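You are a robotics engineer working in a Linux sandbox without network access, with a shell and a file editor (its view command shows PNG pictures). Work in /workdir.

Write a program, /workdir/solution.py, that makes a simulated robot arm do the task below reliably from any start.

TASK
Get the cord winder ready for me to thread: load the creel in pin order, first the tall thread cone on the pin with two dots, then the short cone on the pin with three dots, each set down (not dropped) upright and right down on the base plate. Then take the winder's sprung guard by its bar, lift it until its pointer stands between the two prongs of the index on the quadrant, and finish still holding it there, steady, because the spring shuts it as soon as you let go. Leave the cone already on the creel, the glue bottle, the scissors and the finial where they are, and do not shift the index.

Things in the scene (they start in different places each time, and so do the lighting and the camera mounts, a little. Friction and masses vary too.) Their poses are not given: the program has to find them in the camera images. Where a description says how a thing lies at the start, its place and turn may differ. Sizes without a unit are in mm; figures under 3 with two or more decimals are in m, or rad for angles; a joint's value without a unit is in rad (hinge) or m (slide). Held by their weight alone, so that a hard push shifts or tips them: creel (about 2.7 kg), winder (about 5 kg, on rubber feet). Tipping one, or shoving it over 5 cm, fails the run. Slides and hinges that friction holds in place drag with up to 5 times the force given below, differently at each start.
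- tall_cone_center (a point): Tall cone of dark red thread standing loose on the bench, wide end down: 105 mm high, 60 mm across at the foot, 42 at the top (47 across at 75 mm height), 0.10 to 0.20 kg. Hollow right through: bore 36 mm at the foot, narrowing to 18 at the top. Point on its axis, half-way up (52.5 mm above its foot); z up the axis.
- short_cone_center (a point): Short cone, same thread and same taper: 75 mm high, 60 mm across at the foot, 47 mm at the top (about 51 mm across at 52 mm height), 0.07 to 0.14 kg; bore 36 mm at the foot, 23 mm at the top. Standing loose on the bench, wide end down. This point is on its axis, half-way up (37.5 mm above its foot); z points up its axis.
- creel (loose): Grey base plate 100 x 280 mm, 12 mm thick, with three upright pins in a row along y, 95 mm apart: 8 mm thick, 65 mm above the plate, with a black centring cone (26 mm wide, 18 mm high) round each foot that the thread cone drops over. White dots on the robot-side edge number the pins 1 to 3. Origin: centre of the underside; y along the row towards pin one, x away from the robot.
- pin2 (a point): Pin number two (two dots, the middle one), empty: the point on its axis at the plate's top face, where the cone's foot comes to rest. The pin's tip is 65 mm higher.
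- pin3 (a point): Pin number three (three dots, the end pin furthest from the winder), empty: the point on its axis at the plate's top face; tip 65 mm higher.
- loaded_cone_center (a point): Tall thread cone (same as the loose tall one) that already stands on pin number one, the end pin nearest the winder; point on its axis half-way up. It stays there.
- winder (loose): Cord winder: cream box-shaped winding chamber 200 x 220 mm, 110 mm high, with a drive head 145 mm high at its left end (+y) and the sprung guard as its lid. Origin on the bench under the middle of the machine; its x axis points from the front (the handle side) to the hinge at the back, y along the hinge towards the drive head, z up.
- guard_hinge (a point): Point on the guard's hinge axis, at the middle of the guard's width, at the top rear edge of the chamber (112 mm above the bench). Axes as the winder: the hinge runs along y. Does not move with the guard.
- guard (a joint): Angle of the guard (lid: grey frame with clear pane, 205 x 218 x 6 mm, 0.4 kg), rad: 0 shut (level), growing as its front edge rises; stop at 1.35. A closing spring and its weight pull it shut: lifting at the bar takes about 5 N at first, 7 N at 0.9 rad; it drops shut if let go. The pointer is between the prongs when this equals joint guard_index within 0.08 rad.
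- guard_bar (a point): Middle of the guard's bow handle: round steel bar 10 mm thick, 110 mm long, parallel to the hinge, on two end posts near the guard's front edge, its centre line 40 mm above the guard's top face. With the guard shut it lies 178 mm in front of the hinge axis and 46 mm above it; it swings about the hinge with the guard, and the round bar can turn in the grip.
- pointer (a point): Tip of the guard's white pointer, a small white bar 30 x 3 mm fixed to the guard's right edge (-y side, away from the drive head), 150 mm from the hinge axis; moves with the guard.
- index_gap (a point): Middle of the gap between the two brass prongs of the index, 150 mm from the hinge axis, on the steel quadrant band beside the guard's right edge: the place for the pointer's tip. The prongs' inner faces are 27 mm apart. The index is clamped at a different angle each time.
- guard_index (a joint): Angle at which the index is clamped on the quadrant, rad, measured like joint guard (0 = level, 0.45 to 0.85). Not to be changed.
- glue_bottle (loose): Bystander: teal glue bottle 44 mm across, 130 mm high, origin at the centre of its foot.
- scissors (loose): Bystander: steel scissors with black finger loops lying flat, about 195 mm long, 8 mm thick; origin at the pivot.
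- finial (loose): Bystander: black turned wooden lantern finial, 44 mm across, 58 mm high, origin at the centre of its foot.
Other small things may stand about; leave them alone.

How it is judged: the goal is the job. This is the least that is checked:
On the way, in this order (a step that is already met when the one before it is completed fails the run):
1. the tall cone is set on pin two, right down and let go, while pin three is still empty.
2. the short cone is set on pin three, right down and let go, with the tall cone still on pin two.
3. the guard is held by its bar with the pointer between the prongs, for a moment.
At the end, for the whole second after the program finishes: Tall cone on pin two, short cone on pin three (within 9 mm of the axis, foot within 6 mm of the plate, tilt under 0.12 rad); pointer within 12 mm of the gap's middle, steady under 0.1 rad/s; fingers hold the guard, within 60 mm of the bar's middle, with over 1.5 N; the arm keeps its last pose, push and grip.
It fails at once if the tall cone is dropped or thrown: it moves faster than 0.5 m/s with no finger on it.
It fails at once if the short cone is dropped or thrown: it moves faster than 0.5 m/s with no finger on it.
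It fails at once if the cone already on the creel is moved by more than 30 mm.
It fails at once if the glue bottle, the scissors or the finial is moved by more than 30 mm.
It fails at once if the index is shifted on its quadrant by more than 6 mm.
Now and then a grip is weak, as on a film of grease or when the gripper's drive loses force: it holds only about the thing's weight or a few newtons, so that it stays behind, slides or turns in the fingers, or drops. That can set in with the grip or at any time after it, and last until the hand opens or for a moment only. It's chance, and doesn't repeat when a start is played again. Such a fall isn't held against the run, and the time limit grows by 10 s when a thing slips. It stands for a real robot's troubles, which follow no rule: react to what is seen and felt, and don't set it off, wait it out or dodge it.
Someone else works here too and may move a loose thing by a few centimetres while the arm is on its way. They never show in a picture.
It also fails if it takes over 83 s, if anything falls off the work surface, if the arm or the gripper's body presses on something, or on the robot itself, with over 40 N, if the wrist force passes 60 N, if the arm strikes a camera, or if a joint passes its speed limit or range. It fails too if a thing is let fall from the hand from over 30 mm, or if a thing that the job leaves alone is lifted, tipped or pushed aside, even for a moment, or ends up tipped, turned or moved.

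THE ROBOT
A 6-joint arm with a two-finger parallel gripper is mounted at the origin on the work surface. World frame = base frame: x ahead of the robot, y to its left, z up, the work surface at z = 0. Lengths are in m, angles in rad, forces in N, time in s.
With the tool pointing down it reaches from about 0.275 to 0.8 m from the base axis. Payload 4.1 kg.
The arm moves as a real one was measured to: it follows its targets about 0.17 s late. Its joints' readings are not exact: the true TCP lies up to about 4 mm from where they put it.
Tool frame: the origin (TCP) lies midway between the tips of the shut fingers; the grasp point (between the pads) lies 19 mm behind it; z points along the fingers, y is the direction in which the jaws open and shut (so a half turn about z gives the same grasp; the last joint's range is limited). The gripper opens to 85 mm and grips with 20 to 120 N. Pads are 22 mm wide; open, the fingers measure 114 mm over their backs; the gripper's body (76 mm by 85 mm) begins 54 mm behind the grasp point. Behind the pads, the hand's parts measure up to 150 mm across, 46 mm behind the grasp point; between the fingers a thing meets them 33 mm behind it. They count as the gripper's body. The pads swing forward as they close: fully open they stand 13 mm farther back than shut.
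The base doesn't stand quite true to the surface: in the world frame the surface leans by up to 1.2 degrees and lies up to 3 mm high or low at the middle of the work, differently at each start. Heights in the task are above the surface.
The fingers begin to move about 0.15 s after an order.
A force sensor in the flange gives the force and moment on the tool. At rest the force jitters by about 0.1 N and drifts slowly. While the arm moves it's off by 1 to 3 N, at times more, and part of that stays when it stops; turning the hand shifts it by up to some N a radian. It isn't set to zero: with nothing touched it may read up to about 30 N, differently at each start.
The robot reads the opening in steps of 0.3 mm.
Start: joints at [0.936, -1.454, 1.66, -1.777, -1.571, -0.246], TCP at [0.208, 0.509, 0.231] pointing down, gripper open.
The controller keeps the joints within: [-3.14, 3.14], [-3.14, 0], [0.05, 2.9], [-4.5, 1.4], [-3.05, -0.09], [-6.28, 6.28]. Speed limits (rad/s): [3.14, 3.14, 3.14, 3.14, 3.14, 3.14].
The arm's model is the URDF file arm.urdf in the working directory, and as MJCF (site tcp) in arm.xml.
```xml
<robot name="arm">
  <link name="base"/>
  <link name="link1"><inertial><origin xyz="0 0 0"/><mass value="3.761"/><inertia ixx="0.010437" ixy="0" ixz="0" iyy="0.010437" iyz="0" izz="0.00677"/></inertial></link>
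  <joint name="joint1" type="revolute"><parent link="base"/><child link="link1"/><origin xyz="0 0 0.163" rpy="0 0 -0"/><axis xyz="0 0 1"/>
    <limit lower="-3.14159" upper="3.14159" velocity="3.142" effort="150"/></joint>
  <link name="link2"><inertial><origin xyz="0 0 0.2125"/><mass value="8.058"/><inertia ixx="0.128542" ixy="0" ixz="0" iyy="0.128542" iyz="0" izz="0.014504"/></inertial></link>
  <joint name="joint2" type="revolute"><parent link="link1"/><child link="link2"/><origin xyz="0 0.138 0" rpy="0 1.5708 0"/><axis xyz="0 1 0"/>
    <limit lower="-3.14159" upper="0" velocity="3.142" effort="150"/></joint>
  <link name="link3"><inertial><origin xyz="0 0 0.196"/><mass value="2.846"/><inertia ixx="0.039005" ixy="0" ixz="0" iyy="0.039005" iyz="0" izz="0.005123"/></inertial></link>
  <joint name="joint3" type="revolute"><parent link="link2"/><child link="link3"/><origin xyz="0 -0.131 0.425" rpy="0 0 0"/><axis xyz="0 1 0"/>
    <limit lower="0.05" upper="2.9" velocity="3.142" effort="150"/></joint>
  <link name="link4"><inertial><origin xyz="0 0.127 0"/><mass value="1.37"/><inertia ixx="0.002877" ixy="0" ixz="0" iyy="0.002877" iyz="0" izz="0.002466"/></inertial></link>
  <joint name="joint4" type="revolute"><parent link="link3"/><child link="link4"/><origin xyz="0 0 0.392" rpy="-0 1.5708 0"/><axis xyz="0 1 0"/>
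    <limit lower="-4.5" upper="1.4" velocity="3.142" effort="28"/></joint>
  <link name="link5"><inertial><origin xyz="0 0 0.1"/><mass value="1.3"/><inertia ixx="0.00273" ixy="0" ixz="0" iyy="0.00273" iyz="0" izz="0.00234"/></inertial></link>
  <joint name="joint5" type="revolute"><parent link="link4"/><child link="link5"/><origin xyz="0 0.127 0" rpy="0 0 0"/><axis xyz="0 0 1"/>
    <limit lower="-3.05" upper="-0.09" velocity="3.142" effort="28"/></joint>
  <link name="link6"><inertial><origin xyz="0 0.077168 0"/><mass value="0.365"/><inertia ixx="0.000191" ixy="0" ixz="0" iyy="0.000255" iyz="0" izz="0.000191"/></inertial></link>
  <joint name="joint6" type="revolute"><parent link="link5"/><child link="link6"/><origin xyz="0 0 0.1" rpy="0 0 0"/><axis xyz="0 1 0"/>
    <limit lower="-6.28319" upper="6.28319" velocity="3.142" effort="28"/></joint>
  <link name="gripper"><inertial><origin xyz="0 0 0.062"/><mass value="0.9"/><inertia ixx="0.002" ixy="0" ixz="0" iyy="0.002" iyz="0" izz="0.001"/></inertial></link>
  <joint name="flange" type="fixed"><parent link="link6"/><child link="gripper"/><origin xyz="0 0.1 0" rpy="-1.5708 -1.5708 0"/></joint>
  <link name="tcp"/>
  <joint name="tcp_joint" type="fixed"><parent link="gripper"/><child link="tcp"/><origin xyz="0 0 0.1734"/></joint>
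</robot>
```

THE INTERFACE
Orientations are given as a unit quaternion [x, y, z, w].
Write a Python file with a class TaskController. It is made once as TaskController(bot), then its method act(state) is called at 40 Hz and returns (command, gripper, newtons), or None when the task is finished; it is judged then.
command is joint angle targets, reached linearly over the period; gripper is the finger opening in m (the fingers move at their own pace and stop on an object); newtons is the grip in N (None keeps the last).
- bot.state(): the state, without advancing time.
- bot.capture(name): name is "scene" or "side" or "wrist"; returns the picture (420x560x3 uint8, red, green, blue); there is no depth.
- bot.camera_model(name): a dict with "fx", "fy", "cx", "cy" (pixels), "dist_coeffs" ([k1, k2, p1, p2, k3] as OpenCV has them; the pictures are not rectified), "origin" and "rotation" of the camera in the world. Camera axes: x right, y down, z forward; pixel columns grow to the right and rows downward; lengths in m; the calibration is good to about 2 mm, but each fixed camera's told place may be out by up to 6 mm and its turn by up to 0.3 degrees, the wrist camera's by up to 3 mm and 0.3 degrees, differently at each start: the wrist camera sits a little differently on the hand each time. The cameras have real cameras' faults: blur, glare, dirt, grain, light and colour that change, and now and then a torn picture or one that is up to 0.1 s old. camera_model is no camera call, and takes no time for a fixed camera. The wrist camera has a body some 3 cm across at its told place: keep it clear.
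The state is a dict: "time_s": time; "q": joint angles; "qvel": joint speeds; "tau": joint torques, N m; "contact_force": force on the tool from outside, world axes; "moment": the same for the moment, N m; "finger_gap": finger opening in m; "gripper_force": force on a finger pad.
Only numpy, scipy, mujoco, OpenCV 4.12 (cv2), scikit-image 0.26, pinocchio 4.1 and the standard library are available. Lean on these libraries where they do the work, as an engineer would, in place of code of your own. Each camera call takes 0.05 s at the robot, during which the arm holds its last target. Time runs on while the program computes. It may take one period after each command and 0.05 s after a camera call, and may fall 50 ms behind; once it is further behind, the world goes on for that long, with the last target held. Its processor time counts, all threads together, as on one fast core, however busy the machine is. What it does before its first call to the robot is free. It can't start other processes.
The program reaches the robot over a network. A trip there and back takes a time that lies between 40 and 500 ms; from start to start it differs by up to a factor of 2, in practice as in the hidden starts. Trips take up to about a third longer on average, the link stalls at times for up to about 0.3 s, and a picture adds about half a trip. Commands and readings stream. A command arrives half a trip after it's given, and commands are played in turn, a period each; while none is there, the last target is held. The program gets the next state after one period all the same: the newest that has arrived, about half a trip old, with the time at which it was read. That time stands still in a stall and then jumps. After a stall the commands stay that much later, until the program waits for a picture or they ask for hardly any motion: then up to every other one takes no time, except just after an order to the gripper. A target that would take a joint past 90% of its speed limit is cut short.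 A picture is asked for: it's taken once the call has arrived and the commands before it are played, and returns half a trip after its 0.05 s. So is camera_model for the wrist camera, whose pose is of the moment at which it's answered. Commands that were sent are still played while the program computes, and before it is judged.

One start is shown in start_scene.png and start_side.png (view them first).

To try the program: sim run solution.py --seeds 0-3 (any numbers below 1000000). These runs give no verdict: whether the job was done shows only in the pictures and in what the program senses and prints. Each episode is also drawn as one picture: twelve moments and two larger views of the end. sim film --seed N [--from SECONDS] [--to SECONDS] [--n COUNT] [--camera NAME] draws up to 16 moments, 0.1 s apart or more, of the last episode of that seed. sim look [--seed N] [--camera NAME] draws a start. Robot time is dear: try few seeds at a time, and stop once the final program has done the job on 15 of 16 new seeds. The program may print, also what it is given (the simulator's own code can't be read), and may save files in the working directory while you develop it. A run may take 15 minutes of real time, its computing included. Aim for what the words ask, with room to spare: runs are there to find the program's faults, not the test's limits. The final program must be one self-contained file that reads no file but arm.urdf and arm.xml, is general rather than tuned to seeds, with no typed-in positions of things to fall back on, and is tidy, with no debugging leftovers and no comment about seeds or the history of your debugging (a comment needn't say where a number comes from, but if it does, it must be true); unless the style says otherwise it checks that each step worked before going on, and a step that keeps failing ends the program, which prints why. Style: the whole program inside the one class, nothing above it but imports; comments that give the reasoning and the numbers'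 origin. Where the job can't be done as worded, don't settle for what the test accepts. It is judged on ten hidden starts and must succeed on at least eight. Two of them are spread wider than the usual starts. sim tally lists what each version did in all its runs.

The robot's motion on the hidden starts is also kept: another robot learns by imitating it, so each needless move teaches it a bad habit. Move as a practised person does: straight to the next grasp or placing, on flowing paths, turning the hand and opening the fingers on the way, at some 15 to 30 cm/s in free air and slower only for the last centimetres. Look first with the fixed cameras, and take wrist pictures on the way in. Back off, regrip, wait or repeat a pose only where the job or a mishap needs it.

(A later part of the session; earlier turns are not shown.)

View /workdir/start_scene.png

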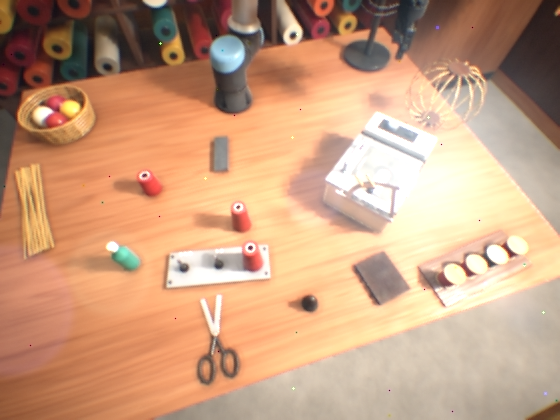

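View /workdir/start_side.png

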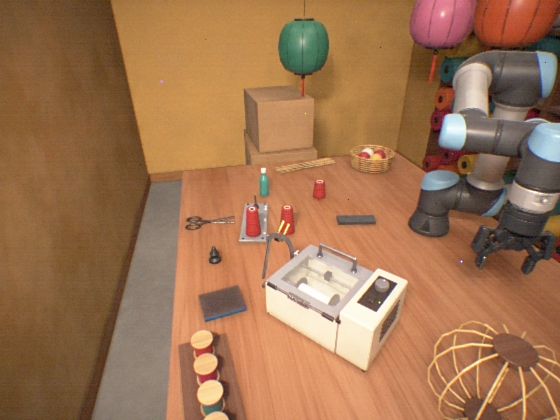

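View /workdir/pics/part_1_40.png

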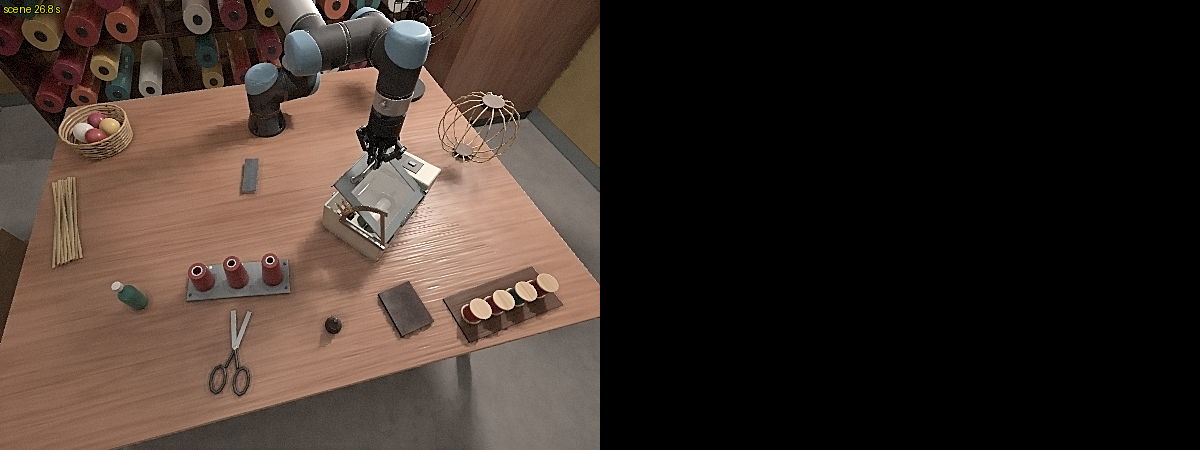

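```bash
cd /workdir && cat > dev/z.py <<'EOF'
import sys,subprocess,cv2,numpy as np,re
tiles=[]
for a in sys.argv[1:]:
    seed,t=a.split(':')
    row=[]
    for cam,box in(('scene',(300,130,480,290)),('side',(200,170,420,366))):
        o=subprocess.run(['sim','film','--seed',seed,'--from',t,'--n','1','--camera',cam],capture_output=True,text=True).stdout
        im=cv2.imread(re.search(r'/\S+png',o).group(0))[box[1]:box[3],box[0]:box[2]]
        im=cv2.resize(im,(720,640),interpolation=cv2.INTER_CUBIC)
        cv2.putText(im,seed,(5,30),0,1,(0,255,255),2);row.append(im)
    tiles.append(np.hstack(row))
cv2.imwrite('/workdir/pics/zoom.png',np.vstack(tiles))
EOF
python dev/z.py 40:26.8 41:25.3; sim run solution.py --seeds 42-45
```

View /workdir/pics/zoom.png

```text
seed 42: ran (27.96 s, 0.92 s of it while the program computed)
  peaks (forces smoothed over 0.04 s; joint_speed as a share of its limit): {'wrist_N': 12.46, 'joint_speed': 0.4}
  printed:
    Both cones are on their pins and the guard is held at the index.
seed 43: ran (26.82 s, 0.87 s of it while the program computed)
  peaks (forces smoothed over 0.04 s; joint_speed as a share of its limit): {'wrist_N': 14.1, 'joint_speed': 0.35}
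  printed:
    Both cones are on their pins and the guard is held at the index.
seed 44: ran (32.42 s, 0.97 s of it while the program computed)
  peaks (forces smoothed over 0.04 s; joint_speed as a share of its limit): {'wrist_N': 13.71, 'joint_speed': 0.47}
  printed:
    17.6 s: the grip on the short cone is weak
    Both cones are on their pins and the guard is held at the index.
seed 45: ran (26.76 s, 0.88 s of it while the program computed)
  peaks (forces smoothed over 0.04 s; joint_speed as a share of its limit): {'wrist_N': 19.92, 'joint_speed': 0.42}
  printed:
    Both cones are on their pins and the guard is held at the index.
seed 42 drawn, picture: /workdir/pics/film_90_42.png
seed 43 drawn, picture: /workdir/pics/film_90_43.png
seed 44 drawn, picture: /workdir/pics/film_90_44.png
seed 45 drawn, picture: /workdir/pics/film_90_45.png
4 run
```

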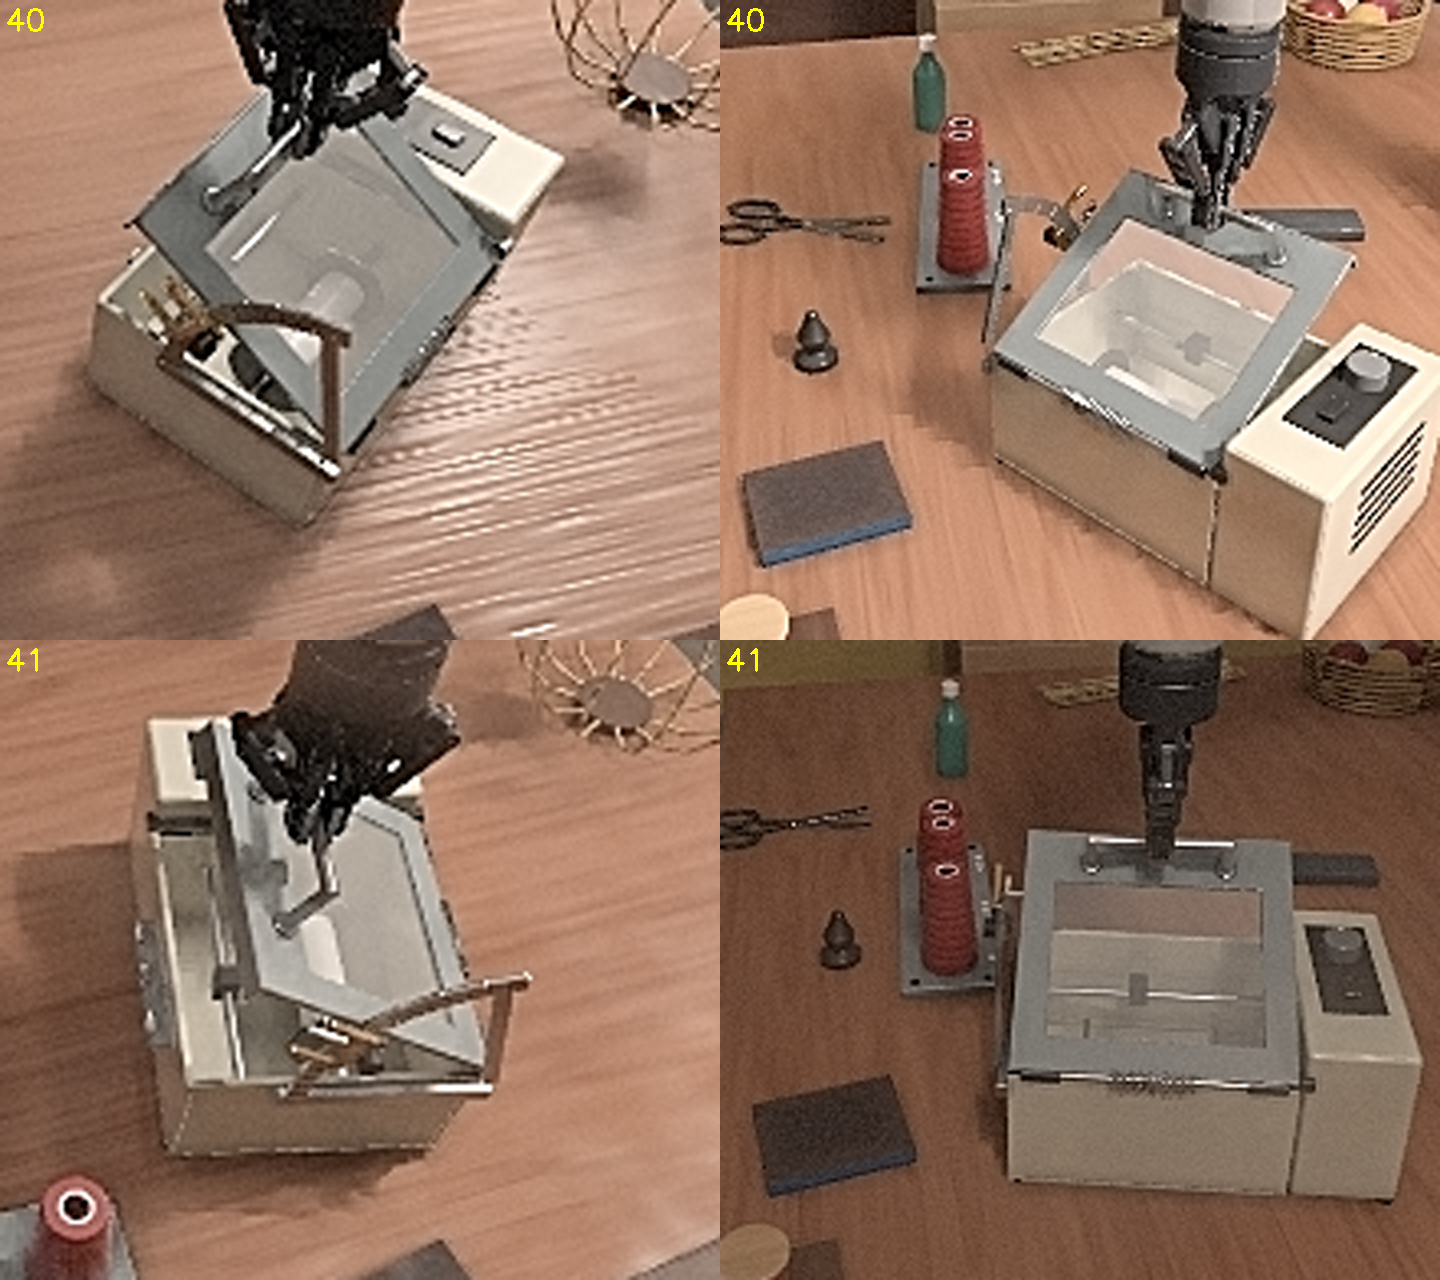

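```bash
cd /workdir && sim film --seed 44 --from 14.5 --to 22 --n 16 --camera wrist; python dev/z.py 42:27.9 43:26.8; cp pics/zoom.png pics/zoomA.png; python dev/z.py 44:32.4 45:26.7; ls -t pics | head -12; sim tally | tail -30
```

View /workdir/pics/film_90_44.png

```text
picture: /workdir/pics/part_7_44.png
zoom.png
part_15_45.png
part_14_45.png
part_13_44.png
part_12_44.png
zoomA.png
part_11_43.png
part_10_43.png
part_9_42.png
part_8_42.png
part_7_44.png
film_90_45.png
version 1, dev/probe.py: 12 runs, on seeds 0-11; peak wrist force 0 N, highest fall 0 mm, largest shift of a thing to be left alone 0 mm
version 2, dev/survey.py: 1 runs, on seeds 1; peak wrist force 1 N, highest fall 0 mm, largest shift of a thing to be left alone 0 mm
version 3, dev/run.py: 35 runs, on seeds 1-23,30-39; peak wrist force 49 N, highest fall 22 mm, largest shift of a thing to be left alone 7 mm
version 4, dev/probe.py: 30 runs, on seeds 100-129; peak wrist force 0 N, highest fall 0 mm, largest shift of a thing to be left alone 0 mm
version 5, dev/inj1.py: 2 runs, on seeds 21; peak wrist force 47 N, highest fall 0 mm, largest shift of a thing to be left alone 0 mm
version 6, dev/inj2.py: 4 runs, on seeds 24-26; peak wrist force 75 N, highest fall 66 mm, largest shift of a thing to be left alone 7 mm
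version 7, solution.py as it stands: 6 runs, on seeds 40-45; peak wrist force 20 N, highest fall 0 mm, largest shift of a thing to be left alone 1 mm
```

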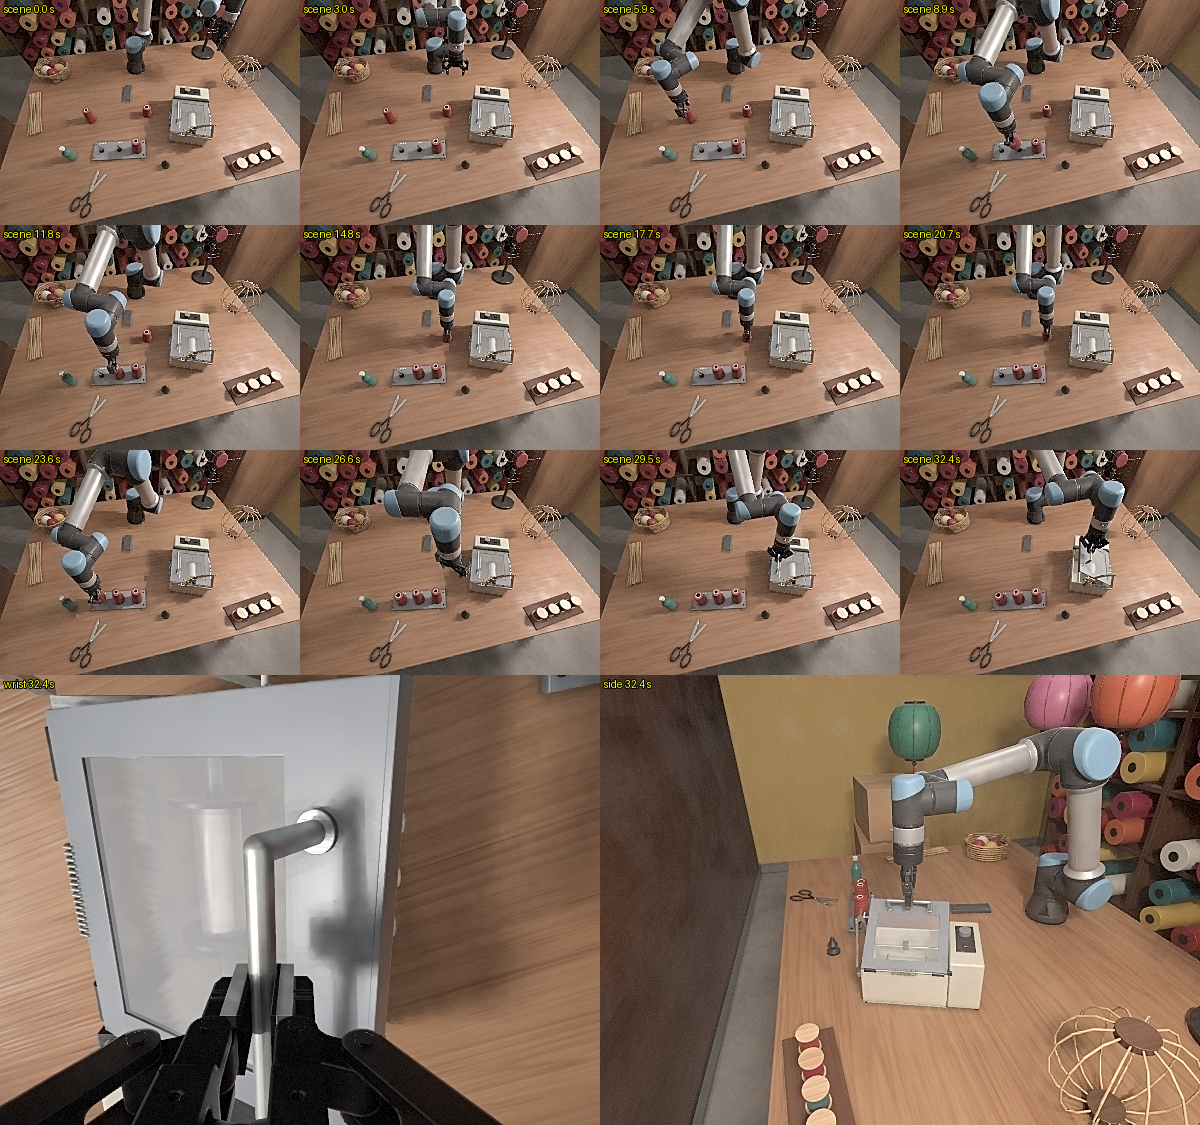

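View /workdir/pics/part_7_44.png

View /workdir/pics/zoomA.png

View /workdir/pics/zoom.png

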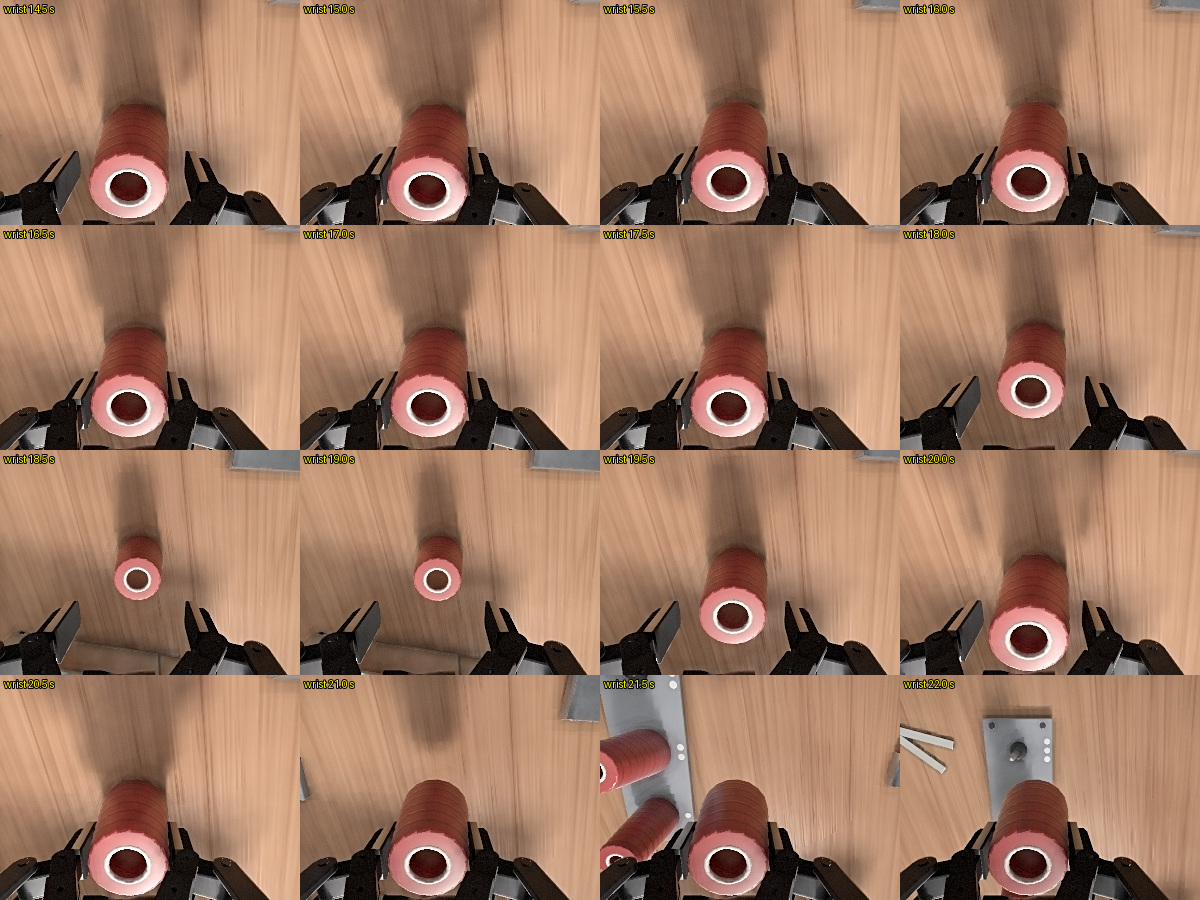

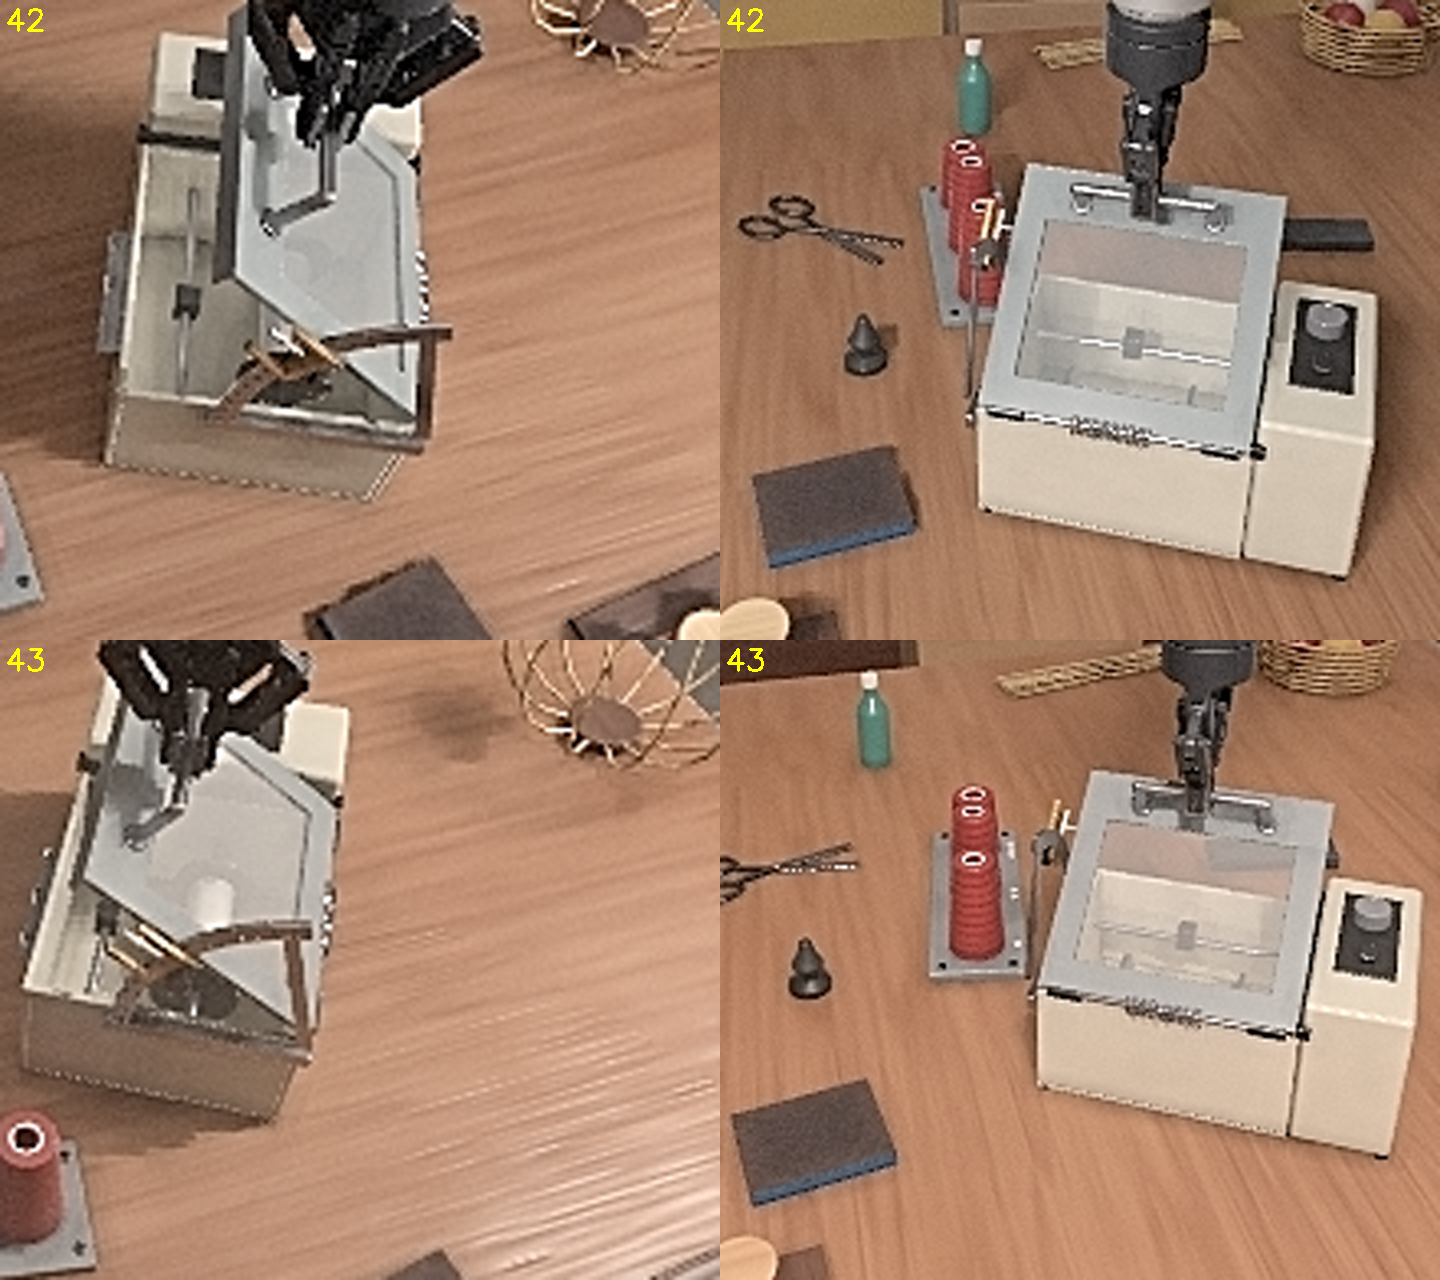

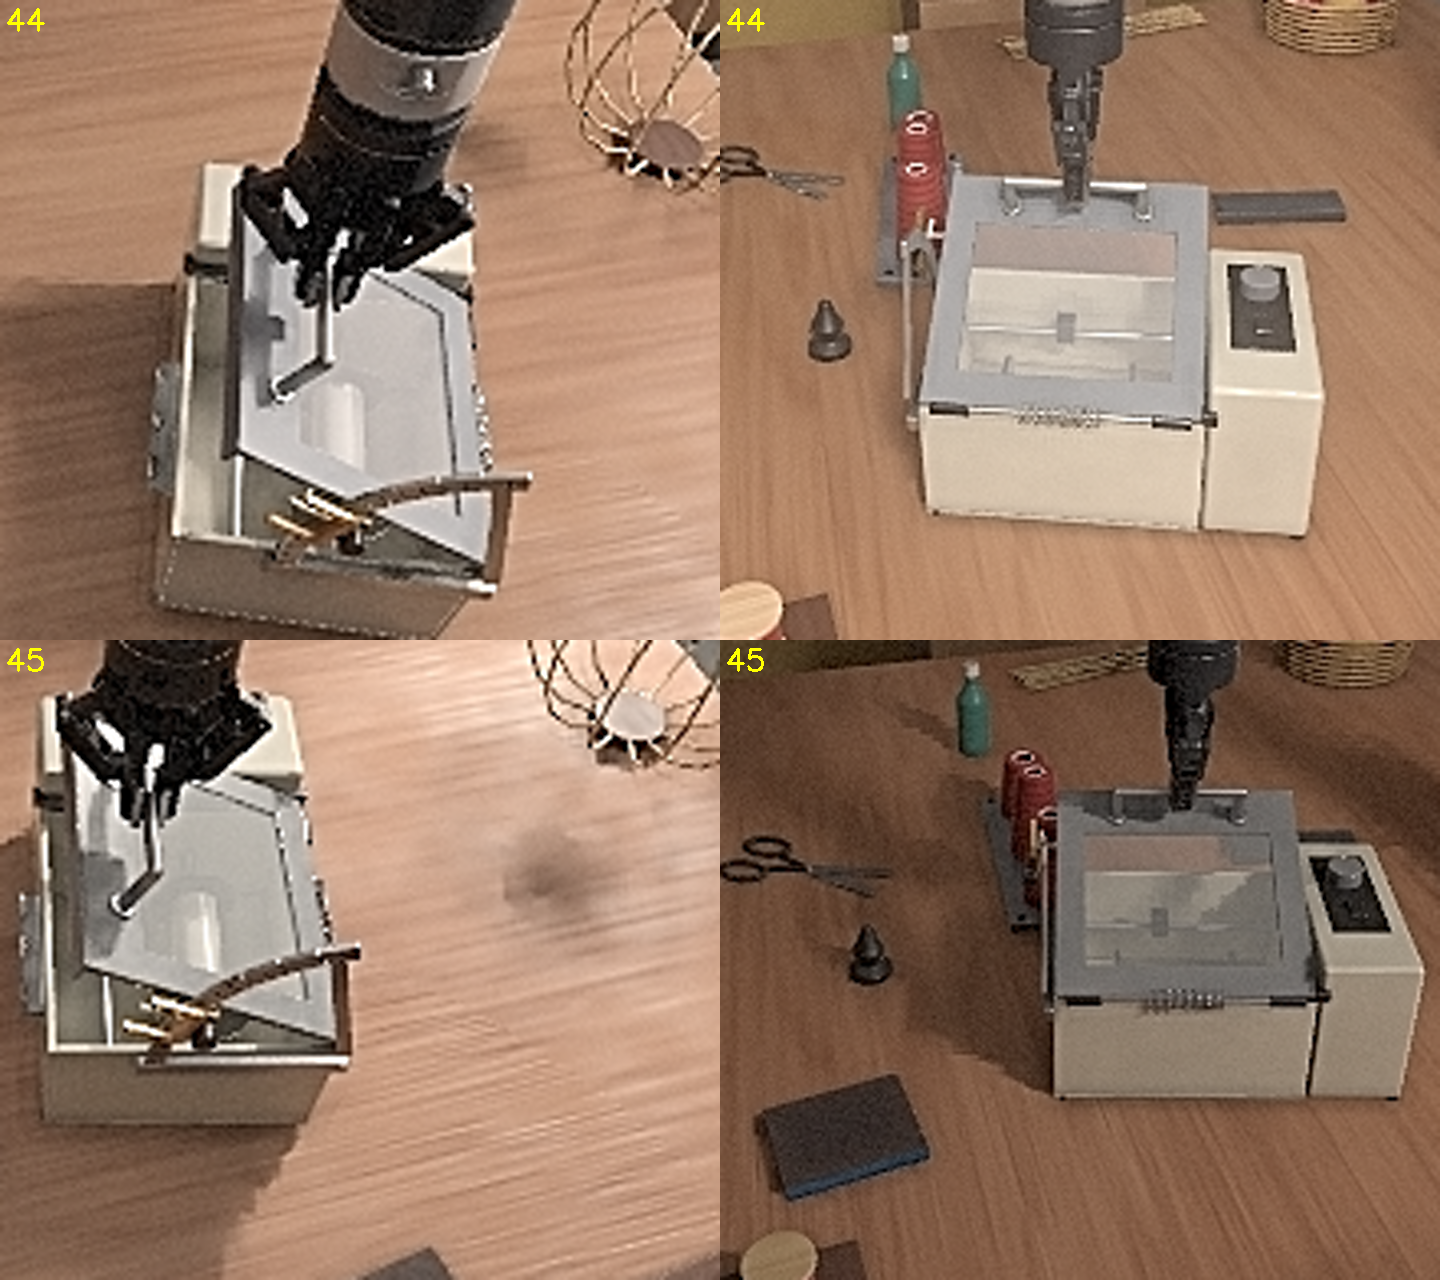

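```bash
cd /workdir && sim run solution.py --seeds 46-50
```

```text
seed 46: ran (25.65 s, 0.93 s of it while the program computed)
  peaks (forces smoothed over 0.04 s; joint_speed as a share of its limit): {'wrist_N': 11.87, 'joint_speed': 0.39}
  printed:
    Both cones are on their pins and the guard is held at the index.
seed 47: ran (25.72 s, 0.86 s of it while the program computed)
  peaks (forces smoothed over 0.04 s; joint_speed as a share of its limit): {'wrist_N': 12.49, 'joint_speed': 0.27}
  printed:
    Both cones are on their pins and the guard is held at the index.
seed 48: ran (28.72 s, 1.04 s of it while the program computed)
  peaks (forces smoothed over 0.04 s; joint_speed as a share of its limit): {'wrist_N': 13.3, 'joint_speed': 0.35}; upsets: ['tall_cone was moved 16 mm at 4.0 s']
  printed:
    Both cones are on their pins and the guard is held at the index.
seed 49: ran (26.36 s, 0.91 s of it while the program computed)
  peaks (forces smoothed over 0.04 s; joint_speed as a share of its limit): {'wrist_N': 18.94, 'joint_speed': 0.26}; upsets: ['tall_cone was moved 26 mm at 4.1 s']
  printed:
    Both cones are on their pins and the guard is held at the index.
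seed 50: ran (27.42 s, 0.88 s of it while the program computed)
  peaks (forces smoothed over 0.04 s; joint_speed as a share of its limit): {'wrist_N': 13.55, 'joint_speed': 0.44}
  printed:
    Both cones are on their pins and the guard is held at the index.
seed 46 drawn, picture: /workdir/pics/film_95_46.png
seed 47 drawn, picture: /workdir/pics/film_95_47.png
seed 48 drawn, picture: /workdir/pics/film_95_48.png
seed 49 drawn, picture: /workdir/pics/film_95_49.png
seed 50 drawn, picture: /workdir/pics/film_95_50.png
5 run
```

```bash
cd /workdir && sim run solution.py --seeds 51-55; sim tally | tail -1
```

```text
seed 51: ran (26.46 s, 1.02 s of it while the program computed)
  peaks (forces smoothed over 0.04 s; joint_speed as a share of its limit): {'wrist_N': 9.91, 'joint_speed': 0.4}
  printed:
    Both cones are on their pins and the guard is held at the index.
seed 52: ran (26.51 s, 1.02 s of it while the program computed)
  peaks (forces smoothed over 0.04 s; joint_speed as a share of its limit): {'wrist_N': 10.55, 'joint_speed': 0.3}
  printed:
    Both cones are on their pins and the guard is held at the index.
seed 53: ran (27.29 s, 0.95 s of it while the program computed)
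  peaks (forces smoothed over 0.04 s; joint_speed as a share of its limit): {'wrist_N': 11.54, 'joint_speed': 0.32}
  printed:
    Both cones are on their pins and the guard is held at the index.
seed 54: ran (26.52 s, 0.9 s of it while the program computed)
  peaks (forces smoothed over 0.04 s; joint_speed as a share of its limit): {'wrist_N': 9.93, 'joint_speed': 0.41}; upsets: ['tall_cone was moved 30 mm at 3.1 s']
  printed:
    Both cones are on their pins and the guard is held at the index.
seed 55: ran (27.72 s, 1.0 s of it while the program computed)
  peaks (forces smoothed over 0.04 s; joint_speed as a share of its limit): {'wrist_N': 21.0, 'joint_speed': 0.29}; upsets: ['tall_cone was moved 21 mm at 3.4 s']
  printed:
    Both cones are on their pins and the guard is held at the index.
seed 51 drawn, picture: /workdir/pics/film_100_51.png
seed 52 drawn, picture: /workdir/pics/film_100_52.png
seed 53 drawn, picture: /workdir/pics/film_100_53.png
seed 54 drawn, picture: /workdir/pics/film_100_54.png
seed 55 drawn, picture: /workdir/pics/film_100_55.png
5 run
version 7, solution.py as it stands: 16 runs, on seeds 40-55; peak wrist force 21 N, highest fall 0 mm, largest shift of a thing to be left alone 1 mm
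```

```bash
cd /workdir && cat > dev/z2.py <<'EOF'
import subprocess,cv2,numpy as np,re
T={40:26.8,41:25.3,42:27.9,43:26.8,44:32.4,45:26.7,46:25.6,47:25.7,48:28.7,49:26.3,50:27.4,51:26.4,52:26.5,53:27.2,54:26.5,55:27.7}
A,B=[],[]
for s,t in T.items():
    o=subprocess.run(['sim','film','--seed',str(s),'--from',str(t),'--n','1','--camera','scene'],capture_output=True,text=True).stdout
    im=cv2.imread(re.search(r'/\S+png',o).group(0))
    for L,(x0,y0,x1,y1),k in((A,(315,165,445,280),4),(B,(160,230,360,340),2)):
        c=cv2.resize(im[y0:y1,x0:x1],None,fx=k,fy=k,interpolation=cv2.INTER_CUBIC);cv2.putText(c,str(s),(5,25),0,.8,(0,255,255),2);L.append(c)
A=A[6:];A+= [A[0]*0]*2
cv2.imwrite('pics/idx1.png',np.vstack([np.hstack(A[i:i+3]) for i in(0,3)]))
cv2.imwrite('pics/idx2.png',np.vstack([np.hstack(A[i:i+2]) for i in(6,8)]))
cv2.imwrite('pics/creels.png',np.vstack([np.hstack(B[i:i+4]) for i in range(0,16,4)]))
EOF
python dev/z2.py
```

View /workdir/pics/idx1.png

View /workdir/pics/idx2.png

View /workdir/pics/creels.png

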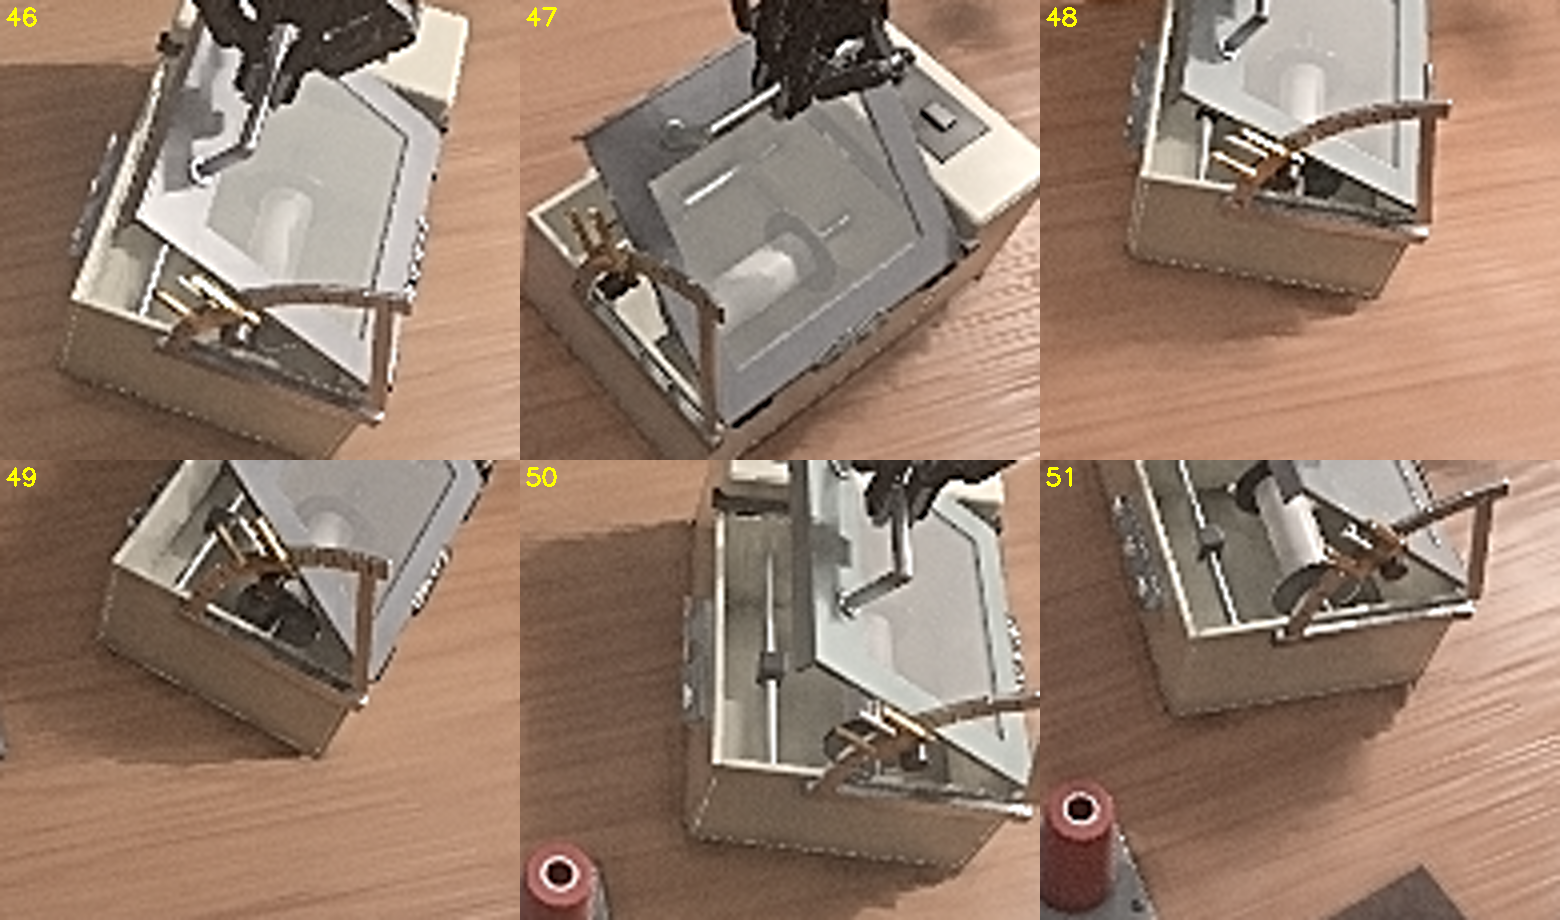

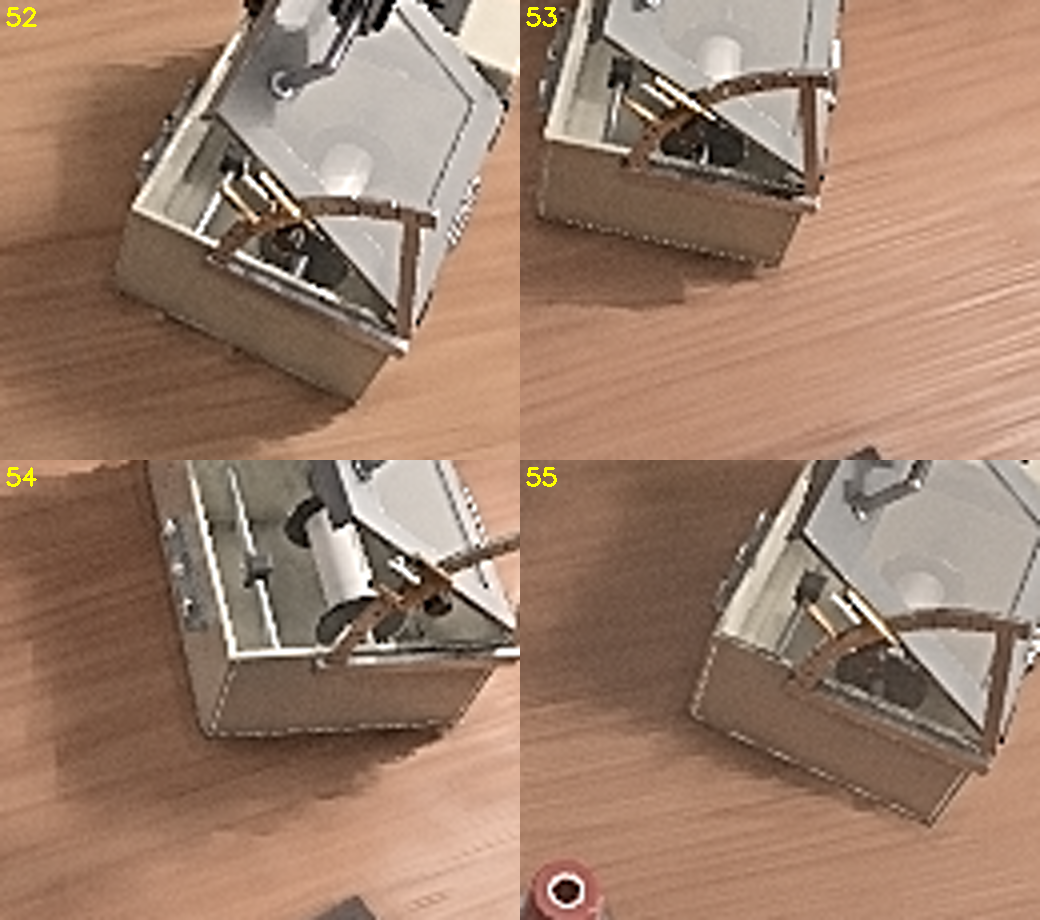

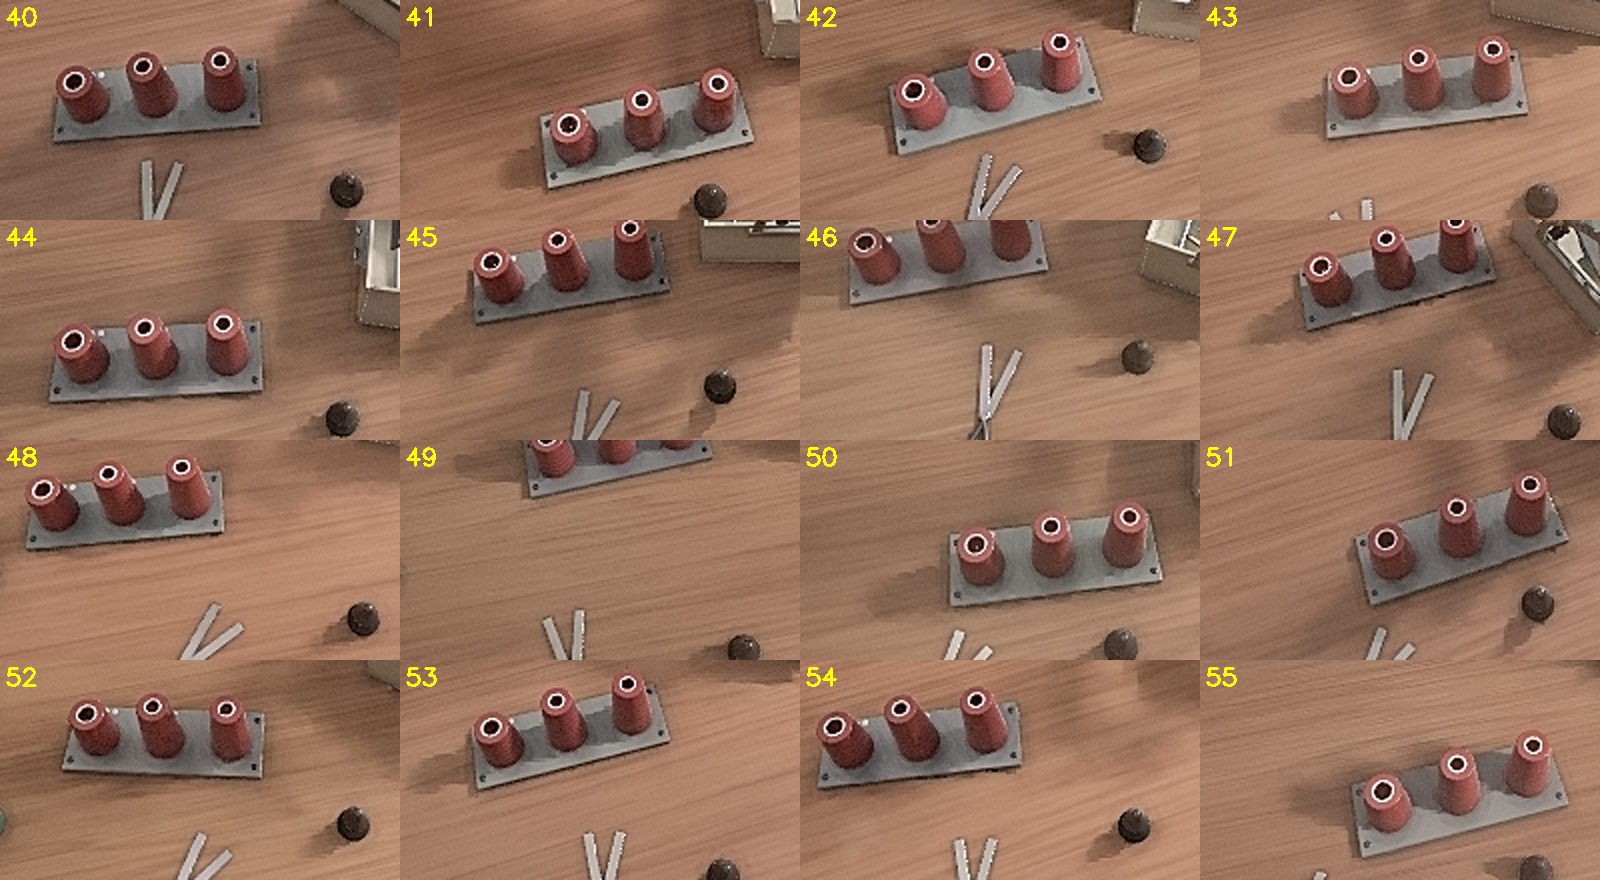

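```bash
cd /workdir && python - <<'EOF'
import subprocess,cv2,numpy as np,re
def g(s,t,c):
    o=subprocess.run(['sim','film','--seed',str(s),'--from',str(t),'--n','1','--camera',c],capture_output=True,text=True).stdout
    return cv2.imread(re.search(r'/\S+png',o).group(0))[:,:600]
a=g(47,25.7,'side');w=g(47,25.7,'wrist');b=g(49,26.3,'scene');s=g(47,25.7,'scene')
cv2.imwrite('pics/last.png',np.vstack([np.hstack([cv2.resize(a[180:293,220:370],(600,450),interpolation=cv2.INTER_CUBIC),cv2.resize(s[205:250,315:375],(600,450),interpolation=cv2.INTER_CUBIC)]),np.hstack([w,b])]))
EOF
```

View /workdir/pics/last.png

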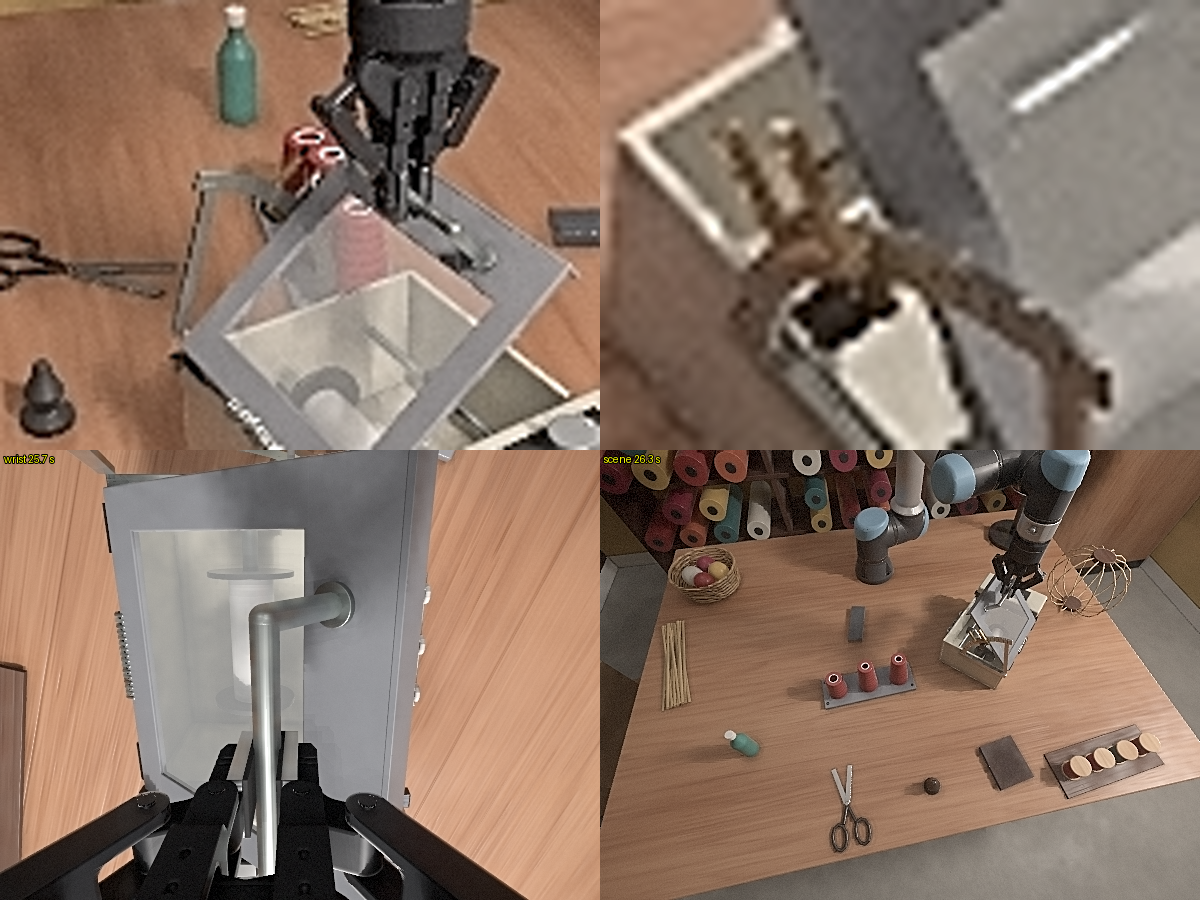

